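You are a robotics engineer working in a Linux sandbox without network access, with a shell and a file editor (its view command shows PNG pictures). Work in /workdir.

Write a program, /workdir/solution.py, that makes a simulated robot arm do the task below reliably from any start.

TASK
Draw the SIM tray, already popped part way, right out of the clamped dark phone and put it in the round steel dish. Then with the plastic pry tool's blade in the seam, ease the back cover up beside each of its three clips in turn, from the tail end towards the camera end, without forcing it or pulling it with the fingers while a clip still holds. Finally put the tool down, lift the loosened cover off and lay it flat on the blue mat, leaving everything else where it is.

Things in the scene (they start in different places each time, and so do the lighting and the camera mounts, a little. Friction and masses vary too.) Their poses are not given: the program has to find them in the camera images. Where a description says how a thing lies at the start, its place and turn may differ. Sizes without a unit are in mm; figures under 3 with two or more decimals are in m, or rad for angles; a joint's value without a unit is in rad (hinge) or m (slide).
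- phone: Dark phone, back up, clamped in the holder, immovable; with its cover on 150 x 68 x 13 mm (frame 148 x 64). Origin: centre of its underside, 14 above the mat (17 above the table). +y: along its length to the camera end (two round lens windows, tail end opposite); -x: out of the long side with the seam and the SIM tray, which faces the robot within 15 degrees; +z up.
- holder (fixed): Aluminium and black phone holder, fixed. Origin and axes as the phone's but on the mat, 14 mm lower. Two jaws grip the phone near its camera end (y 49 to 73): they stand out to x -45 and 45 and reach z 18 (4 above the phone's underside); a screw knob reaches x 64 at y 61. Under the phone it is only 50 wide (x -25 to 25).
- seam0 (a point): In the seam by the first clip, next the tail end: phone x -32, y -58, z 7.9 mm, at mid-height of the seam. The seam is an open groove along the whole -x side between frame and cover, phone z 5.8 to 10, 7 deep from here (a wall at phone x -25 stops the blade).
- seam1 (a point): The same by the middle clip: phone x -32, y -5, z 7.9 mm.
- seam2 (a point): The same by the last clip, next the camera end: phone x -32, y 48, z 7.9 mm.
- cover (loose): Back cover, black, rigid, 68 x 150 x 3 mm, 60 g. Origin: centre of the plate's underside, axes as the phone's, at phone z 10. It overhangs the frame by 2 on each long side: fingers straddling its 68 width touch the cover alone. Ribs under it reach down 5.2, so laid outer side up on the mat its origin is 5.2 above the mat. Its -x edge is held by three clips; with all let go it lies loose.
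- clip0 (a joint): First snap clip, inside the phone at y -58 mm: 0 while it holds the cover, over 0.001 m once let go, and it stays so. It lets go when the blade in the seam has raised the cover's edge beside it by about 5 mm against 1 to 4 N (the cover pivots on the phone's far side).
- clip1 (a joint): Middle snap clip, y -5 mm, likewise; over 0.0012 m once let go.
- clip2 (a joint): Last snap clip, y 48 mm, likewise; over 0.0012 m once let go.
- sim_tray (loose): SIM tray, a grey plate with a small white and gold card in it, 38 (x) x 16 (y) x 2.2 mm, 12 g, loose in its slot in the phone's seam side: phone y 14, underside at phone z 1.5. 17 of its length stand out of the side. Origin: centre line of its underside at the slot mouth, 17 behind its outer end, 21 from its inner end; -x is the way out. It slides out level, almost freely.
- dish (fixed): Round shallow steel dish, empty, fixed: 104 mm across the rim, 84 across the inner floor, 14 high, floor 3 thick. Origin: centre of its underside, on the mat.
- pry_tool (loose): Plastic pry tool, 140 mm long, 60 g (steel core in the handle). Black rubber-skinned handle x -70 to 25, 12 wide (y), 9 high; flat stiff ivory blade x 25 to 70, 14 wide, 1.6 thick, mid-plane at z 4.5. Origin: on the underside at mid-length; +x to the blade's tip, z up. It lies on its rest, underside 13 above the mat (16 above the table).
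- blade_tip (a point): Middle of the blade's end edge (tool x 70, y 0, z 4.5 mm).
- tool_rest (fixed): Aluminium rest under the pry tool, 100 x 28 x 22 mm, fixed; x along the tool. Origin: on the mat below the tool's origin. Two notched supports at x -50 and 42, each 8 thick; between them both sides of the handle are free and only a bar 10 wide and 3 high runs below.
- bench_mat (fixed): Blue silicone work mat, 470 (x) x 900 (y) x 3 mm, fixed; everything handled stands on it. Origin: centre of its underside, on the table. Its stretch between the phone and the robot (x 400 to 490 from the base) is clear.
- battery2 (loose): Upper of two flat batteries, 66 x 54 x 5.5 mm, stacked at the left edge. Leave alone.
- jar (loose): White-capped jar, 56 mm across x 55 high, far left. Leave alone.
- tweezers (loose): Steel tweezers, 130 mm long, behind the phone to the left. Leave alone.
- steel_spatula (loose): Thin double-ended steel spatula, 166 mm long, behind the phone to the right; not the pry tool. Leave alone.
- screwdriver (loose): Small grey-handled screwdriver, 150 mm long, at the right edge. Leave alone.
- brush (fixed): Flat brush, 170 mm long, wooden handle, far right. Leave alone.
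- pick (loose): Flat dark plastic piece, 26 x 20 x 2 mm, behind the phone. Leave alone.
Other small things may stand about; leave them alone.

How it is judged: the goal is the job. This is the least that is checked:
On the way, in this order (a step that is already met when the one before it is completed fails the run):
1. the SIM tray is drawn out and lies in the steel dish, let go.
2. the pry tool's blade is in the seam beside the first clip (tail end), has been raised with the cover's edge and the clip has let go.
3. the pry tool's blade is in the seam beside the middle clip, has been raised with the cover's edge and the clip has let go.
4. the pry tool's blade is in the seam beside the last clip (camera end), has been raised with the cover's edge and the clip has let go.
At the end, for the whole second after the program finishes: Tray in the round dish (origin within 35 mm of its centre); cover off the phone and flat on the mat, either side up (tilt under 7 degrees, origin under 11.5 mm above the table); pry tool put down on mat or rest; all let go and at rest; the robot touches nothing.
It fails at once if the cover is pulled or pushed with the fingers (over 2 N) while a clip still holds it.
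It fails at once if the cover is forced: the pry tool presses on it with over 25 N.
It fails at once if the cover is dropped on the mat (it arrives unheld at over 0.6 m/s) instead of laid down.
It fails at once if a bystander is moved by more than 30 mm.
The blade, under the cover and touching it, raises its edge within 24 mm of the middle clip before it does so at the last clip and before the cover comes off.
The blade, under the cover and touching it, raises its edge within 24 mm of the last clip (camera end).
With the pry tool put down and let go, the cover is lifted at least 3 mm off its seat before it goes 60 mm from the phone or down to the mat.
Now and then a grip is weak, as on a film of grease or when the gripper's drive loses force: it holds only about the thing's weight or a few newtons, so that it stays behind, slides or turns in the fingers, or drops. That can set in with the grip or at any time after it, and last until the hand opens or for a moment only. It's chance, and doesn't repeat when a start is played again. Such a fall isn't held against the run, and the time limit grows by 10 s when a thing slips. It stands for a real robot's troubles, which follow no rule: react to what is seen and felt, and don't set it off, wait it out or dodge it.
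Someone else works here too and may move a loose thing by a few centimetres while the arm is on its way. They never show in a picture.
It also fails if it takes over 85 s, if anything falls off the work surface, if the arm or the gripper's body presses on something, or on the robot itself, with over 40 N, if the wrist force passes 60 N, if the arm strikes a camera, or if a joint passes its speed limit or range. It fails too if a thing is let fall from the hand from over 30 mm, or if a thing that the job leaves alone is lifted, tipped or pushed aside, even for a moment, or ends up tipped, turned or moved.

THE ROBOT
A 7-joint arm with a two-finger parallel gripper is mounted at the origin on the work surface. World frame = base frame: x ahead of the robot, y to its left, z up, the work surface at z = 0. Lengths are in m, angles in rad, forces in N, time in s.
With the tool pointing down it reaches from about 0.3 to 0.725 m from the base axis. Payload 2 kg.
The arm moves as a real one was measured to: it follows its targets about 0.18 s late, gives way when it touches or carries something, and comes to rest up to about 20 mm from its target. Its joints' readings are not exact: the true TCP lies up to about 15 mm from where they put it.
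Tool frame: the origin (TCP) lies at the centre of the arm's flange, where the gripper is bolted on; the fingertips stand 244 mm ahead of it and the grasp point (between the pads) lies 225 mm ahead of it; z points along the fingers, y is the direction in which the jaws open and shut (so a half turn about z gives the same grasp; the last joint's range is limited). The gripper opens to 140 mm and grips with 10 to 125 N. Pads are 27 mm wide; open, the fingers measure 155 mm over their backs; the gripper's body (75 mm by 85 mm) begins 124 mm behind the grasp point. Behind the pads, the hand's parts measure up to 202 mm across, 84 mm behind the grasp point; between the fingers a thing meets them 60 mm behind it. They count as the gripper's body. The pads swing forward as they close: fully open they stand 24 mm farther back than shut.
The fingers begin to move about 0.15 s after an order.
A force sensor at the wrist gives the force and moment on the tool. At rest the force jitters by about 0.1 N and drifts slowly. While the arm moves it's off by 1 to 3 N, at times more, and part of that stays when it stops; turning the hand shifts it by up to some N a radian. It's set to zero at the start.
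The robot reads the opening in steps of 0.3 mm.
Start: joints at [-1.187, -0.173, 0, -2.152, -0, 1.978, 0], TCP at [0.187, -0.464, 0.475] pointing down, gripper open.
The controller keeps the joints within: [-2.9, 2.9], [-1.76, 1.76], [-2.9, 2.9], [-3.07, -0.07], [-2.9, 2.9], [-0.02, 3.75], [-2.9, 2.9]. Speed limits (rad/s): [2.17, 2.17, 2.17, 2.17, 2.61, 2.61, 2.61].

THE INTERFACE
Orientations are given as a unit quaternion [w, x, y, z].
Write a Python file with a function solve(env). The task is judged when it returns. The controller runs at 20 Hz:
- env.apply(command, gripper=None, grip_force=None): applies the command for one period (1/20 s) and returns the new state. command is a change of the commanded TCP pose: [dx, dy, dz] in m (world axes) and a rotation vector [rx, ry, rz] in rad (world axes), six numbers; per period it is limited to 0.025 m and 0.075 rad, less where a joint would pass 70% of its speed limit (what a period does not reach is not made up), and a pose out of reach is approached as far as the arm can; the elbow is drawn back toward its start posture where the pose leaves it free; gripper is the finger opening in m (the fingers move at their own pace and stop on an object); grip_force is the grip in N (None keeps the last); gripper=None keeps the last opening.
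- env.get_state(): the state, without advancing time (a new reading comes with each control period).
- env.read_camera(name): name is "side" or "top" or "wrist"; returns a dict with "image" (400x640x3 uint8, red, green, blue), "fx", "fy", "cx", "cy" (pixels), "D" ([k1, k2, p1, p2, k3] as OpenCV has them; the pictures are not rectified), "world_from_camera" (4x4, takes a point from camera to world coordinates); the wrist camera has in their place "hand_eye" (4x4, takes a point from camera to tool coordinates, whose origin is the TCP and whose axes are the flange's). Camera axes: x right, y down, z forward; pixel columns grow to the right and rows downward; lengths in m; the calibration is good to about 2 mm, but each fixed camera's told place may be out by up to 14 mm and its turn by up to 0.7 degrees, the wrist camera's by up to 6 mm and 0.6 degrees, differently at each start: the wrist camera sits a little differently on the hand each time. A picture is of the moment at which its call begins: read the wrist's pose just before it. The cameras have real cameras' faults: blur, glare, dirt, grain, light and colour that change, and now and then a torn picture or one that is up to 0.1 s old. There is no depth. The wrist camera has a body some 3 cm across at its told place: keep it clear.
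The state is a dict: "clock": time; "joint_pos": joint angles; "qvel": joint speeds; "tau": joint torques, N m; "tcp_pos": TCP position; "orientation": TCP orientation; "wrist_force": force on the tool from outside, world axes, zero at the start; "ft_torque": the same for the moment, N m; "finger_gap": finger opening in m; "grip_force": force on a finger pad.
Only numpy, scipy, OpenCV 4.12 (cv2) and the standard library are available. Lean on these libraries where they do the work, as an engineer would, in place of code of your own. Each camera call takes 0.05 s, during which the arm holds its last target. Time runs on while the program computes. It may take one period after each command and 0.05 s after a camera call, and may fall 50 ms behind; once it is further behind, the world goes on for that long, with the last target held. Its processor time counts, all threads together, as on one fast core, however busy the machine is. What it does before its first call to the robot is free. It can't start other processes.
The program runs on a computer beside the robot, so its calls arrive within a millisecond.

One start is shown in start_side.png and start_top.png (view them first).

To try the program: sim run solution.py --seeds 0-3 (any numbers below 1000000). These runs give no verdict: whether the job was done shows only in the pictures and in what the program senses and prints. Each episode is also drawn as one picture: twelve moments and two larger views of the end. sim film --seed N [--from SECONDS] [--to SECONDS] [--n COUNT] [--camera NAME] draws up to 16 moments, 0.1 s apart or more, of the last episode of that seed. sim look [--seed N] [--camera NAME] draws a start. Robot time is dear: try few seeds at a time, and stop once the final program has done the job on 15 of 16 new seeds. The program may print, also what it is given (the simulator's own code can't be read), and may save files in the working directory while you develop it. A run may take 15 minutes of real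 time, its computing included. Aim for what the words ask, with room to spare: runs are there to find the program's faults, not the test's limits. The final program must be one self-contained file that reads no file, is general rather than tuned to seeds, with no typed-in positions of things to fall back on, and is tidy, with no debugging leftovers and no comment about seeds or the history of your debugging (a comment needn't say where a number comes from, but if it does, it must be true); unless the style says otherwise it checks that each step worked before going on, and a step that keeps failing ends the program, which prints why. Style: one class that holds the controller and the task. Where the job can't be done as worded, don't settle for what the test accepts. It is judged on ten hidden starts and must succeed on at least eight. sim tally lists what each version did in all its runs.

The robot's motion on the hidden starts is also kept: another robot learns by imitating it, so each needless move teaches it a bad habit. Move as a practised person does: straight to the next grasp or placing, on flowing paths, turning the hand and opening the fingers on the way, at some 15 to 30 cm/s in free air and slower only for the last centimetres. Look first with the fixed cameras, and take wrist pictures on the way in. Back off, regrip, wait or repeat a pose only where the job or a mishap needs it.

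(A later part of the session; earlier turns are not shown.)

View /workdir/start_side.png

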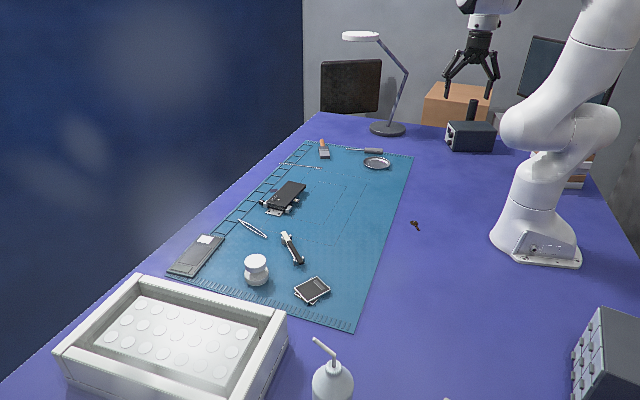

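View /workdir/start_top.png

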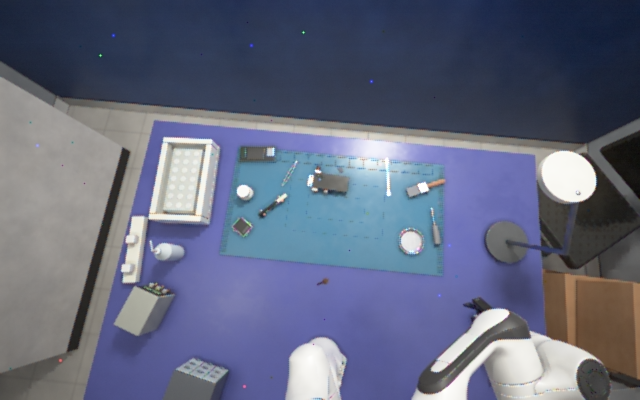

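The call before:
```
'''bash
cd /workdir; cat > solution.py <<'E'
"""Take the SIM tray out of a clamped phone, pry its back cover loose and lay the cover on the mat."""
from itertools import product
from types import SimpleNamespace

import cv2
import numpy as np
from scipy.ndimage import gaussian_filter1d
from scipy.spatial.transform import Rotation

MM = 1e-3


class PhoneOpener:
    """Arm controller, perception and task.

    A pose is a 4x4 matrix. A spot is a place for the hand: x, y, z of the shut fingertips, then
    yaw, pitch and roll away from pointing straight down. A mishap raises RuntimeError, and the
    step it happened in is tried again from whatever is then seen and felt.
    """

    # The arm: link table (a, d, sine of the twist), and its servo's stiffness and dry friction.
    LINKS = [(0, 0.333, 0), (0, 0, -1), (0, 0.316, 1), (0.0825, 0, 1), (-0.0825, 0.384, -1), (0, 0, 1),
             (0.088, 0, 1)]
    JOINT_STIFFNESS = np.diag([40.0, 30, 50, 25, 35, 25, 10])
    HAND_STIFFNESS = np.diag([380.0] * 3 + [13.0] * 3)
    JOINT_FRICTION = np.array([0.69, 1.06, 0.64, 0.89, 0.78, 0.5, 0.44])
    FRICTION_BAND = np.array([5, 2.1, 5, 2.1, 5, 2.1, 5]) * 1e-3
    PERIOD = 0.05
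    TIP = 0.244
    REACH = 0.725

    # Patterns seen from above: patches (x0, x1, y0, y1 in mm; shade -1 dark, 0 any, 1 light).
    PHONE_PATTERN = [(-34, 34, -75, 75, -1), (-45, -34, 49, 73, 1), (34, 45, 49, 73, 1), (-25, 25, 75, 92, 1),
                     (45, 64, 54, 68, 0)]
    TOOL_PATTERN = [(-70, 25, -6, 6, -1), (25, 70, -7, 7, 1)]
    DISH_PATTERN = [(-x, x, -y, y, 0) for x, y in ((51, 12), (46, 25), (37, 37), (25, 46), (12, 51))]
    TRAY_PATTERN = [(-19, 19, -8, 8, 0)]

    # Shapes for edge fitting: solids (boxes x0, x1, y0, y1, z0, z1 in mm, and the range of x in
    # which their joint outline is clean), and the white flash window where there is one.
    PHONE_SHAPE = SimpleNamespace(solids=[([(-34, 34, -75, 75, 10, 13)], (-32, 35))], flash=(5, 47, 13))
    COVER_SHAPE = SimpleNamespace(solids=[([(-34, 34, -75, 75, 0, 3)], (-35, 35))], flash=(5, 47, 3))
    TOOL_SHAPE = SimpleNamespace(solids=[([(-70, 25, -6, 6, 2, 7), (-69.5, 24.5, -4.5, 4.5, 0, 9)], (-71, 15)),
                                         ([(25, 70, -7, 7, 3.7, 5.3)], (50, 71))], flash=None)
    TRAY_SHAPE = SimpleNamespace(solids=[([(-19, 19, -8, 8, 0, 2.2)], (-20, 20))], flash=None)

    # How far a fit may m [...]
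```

View /workdir/m.png

```text
1 0.43 0.038 True [-1.6 -4.3 -0.8]
    [681.2  55.4  17. ] 14.03 0.80  0.029s free 16.6 0.91 
    [681.3  57.8  17. ] 13.92 1.00  0.027s free 17.9 1.00 
    [681.5  57.8  17. ] 13.97 0.98  0.027s free 17.8 0.98 -50
    [ 547. -217.   22.] 7.11 0.00  0.020s free 19.7 0.43 
    [ 554.2 -216.2   16. ] 6.59 0.84  0.031s free 14.4 0.85 
    [ 554.3 -216.8   16. ] 7.10 0.88  0.033s free 17.0 0.88 
2 0.39 0.036 True [-3.5  1.  -3. ]
    [568.6  64.3  17. ] -11.76 0.61  0.027s free 17.1 0.58 
    [569.2  66.   17. ] -11.62 0.98  0.028s free 17.8 0.98 
    [569.2  66.   17. ] -11.63 0.95  0.025s free 17.6 0.95 -51
    [574.5 268.   22. ] 4.22 0.00  0.020s free 23.1 0.42 
    [573.3 278.9  16. ] 13.09 0.96  0.037s free 17.3 0.96 
    [573.3 279.   16. ] 13.11 0.94  0.035s free 17.3 0.94 
3 0.41 0.033 True [ 1.1 -0.3  0.8]
    [565.6  47.9  17. ] 3.09 0.78  0.026s free 17.9 0.76 
    [565.9  50.1  17. ] 3.07 0.95  0.028s free 17.5 0.95 
    [565.9  50.1  17. ] 3.00 0.92  0.027s free 17.6 0.92 -50
    [495.  218.5  22. ] -5.00 0.00  0.023s free 21.5 0.36 
    [508.3 219.2  16. ] -3.49 0.91  0.041s free 18.0 0.91 
    [508.2 219.1  16. ] -3.66 0.97  0.021s free 18.0 0.97 
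4 0.27 0.019 True [ 1.9 -0.1 -6.4]
    [549.7  37.6  17. ] -11.47 0.77  0.016s free 14.0 0.95 
    [550.2  39.9  17. ] -11.61 0.97  0.016s free 16.5 0.97 
    [550.3  39.8  17. ] -11.52 0.92  0.016s free 16.5 0.92 -50
    [ 438.9 -352.1   16. ] 23.68 0.61  0.034s free 14.8 0.43 
    [ 438.9 -354.2   16. ] 24.96 0.88  0.020s free 16.5 0.88 
    [ 439.  -354.4   16. ] 24.75 0.84  0.020s free 16.8 0.84 
6 0.25 0.020 True [0.2 1.6 2.3]
    [478.2 -46.4  17. ] -3.11 0.57  0.021s free 14.9 0.60 
    [479.4 -44.4  17. ] -3.12 1.00  0.015s free 16.8 1.00 
    [479.4 -44.5  17. ] -3.11 1.00  0.014s free 16.8 1.00 -49
    [ 473.5 -301.8   16. ] 39.34 0.56  0.032s free 16.6 0.56 
    [ 473.5 -303.    16. ] 38.41 0.85  0.020s free 16.0 0.85 
    [ 473.4 -303.    16. ] 38.39 0.91  0.020s free 16.1 0.90 
8 0.31 0.019 True [-0.7 -2.  -1. ]
    [621.4  98.   17. ] 9.17 0.97  0.015s free 14.5 1.00 
    [621.6  99.9  17. ] 9.25 1.00  0.015s free 15.9 1.00 
    [621.7  99.9  17. ] 9.23 0.98  0.017s free 16.1 1.00 -50
    [ 532.2 -204.2   16. ] -19.18 0.57  0.036s free 16.2 0.63 
    [ 530.7 -205.8   16. ] -21.75 0.94  0.022s free 17.4 0.94 
    [ 530.6 -205.8   16. ] -21.78 0.93  0.021s free 17.3 0.93 
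9 0.27 0.022 True [ 1.2  2.6 -1.5]
    [ 501.1 -114.1   17. ] 8.55 0.74  0.017s free 20.8 0.82 
    [ 503.4 -112.7   17. ] 8.88 1.00  0.020s free 17.7 1.00 
    [ 503.5 -112.7   17. ] 8.84 1.00  0.016s free 17.7 1.00 -50
    [487.2 199.7   3. ] -0.31 0.56  0.033s free 2.8 0.60 
    [488.3 201.1  16. ] 1.40 0.91  0.023s free 18.2 0.91 
    [488.2 201.1  16. ] 1.36 0.94  0.020s free 18.0 0.93 
11 0.25 0.021 True [-3.9  2.2 -4.3]
    [460.7 -79.   17. ] -13.60 0.73  0.029s free 8.7 0.85 
    [462.4 -77.1  17. ] -13.48 1.00  0.026s free 15.9 1.00 
    [462.4 -77.   17. ] -13.49 1.00  0.028s free 15.9 1.00 -50
    [529.  295.5  22. ] -35.56 0.00  0.020s free 21.4 0.48 
    [556.1 281.1  16. ] -32.05 0.97  0.031s free 14.9 0.95 
    [556. 281.  16.] -32.17 0.93  0.030s free 19.0 0.93 
12 0.31 0.022 True [ 2.7 -1.   2.2]
    [620.9  38.8  17. ] -9.03 0.98  0.017s free 15.9 0.98 
    [620.9  41.1  17. ] -9.02 1.00  0.017s free 17.4 1.00 
    [621.  41.  17.] -9.03 1.00  0.016s free 17.5 1.00 -50
    [499.  210.5  22. ] -17.11 0.00  0.013s free 14.4 0.34 
    [517.9 210.2  16. ] -8.99 0.85  0.037s free 20.0 0.84 
    [517.9 210.1  16. ] -9.04 0.85  0.021s free 19.7 0.87 
[15.5918 17.0437 17.042  16.7133 16.9788 17.6649] [3.1199 0.7539 0.6893 5.7555 1.6309 1.066 ]
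```

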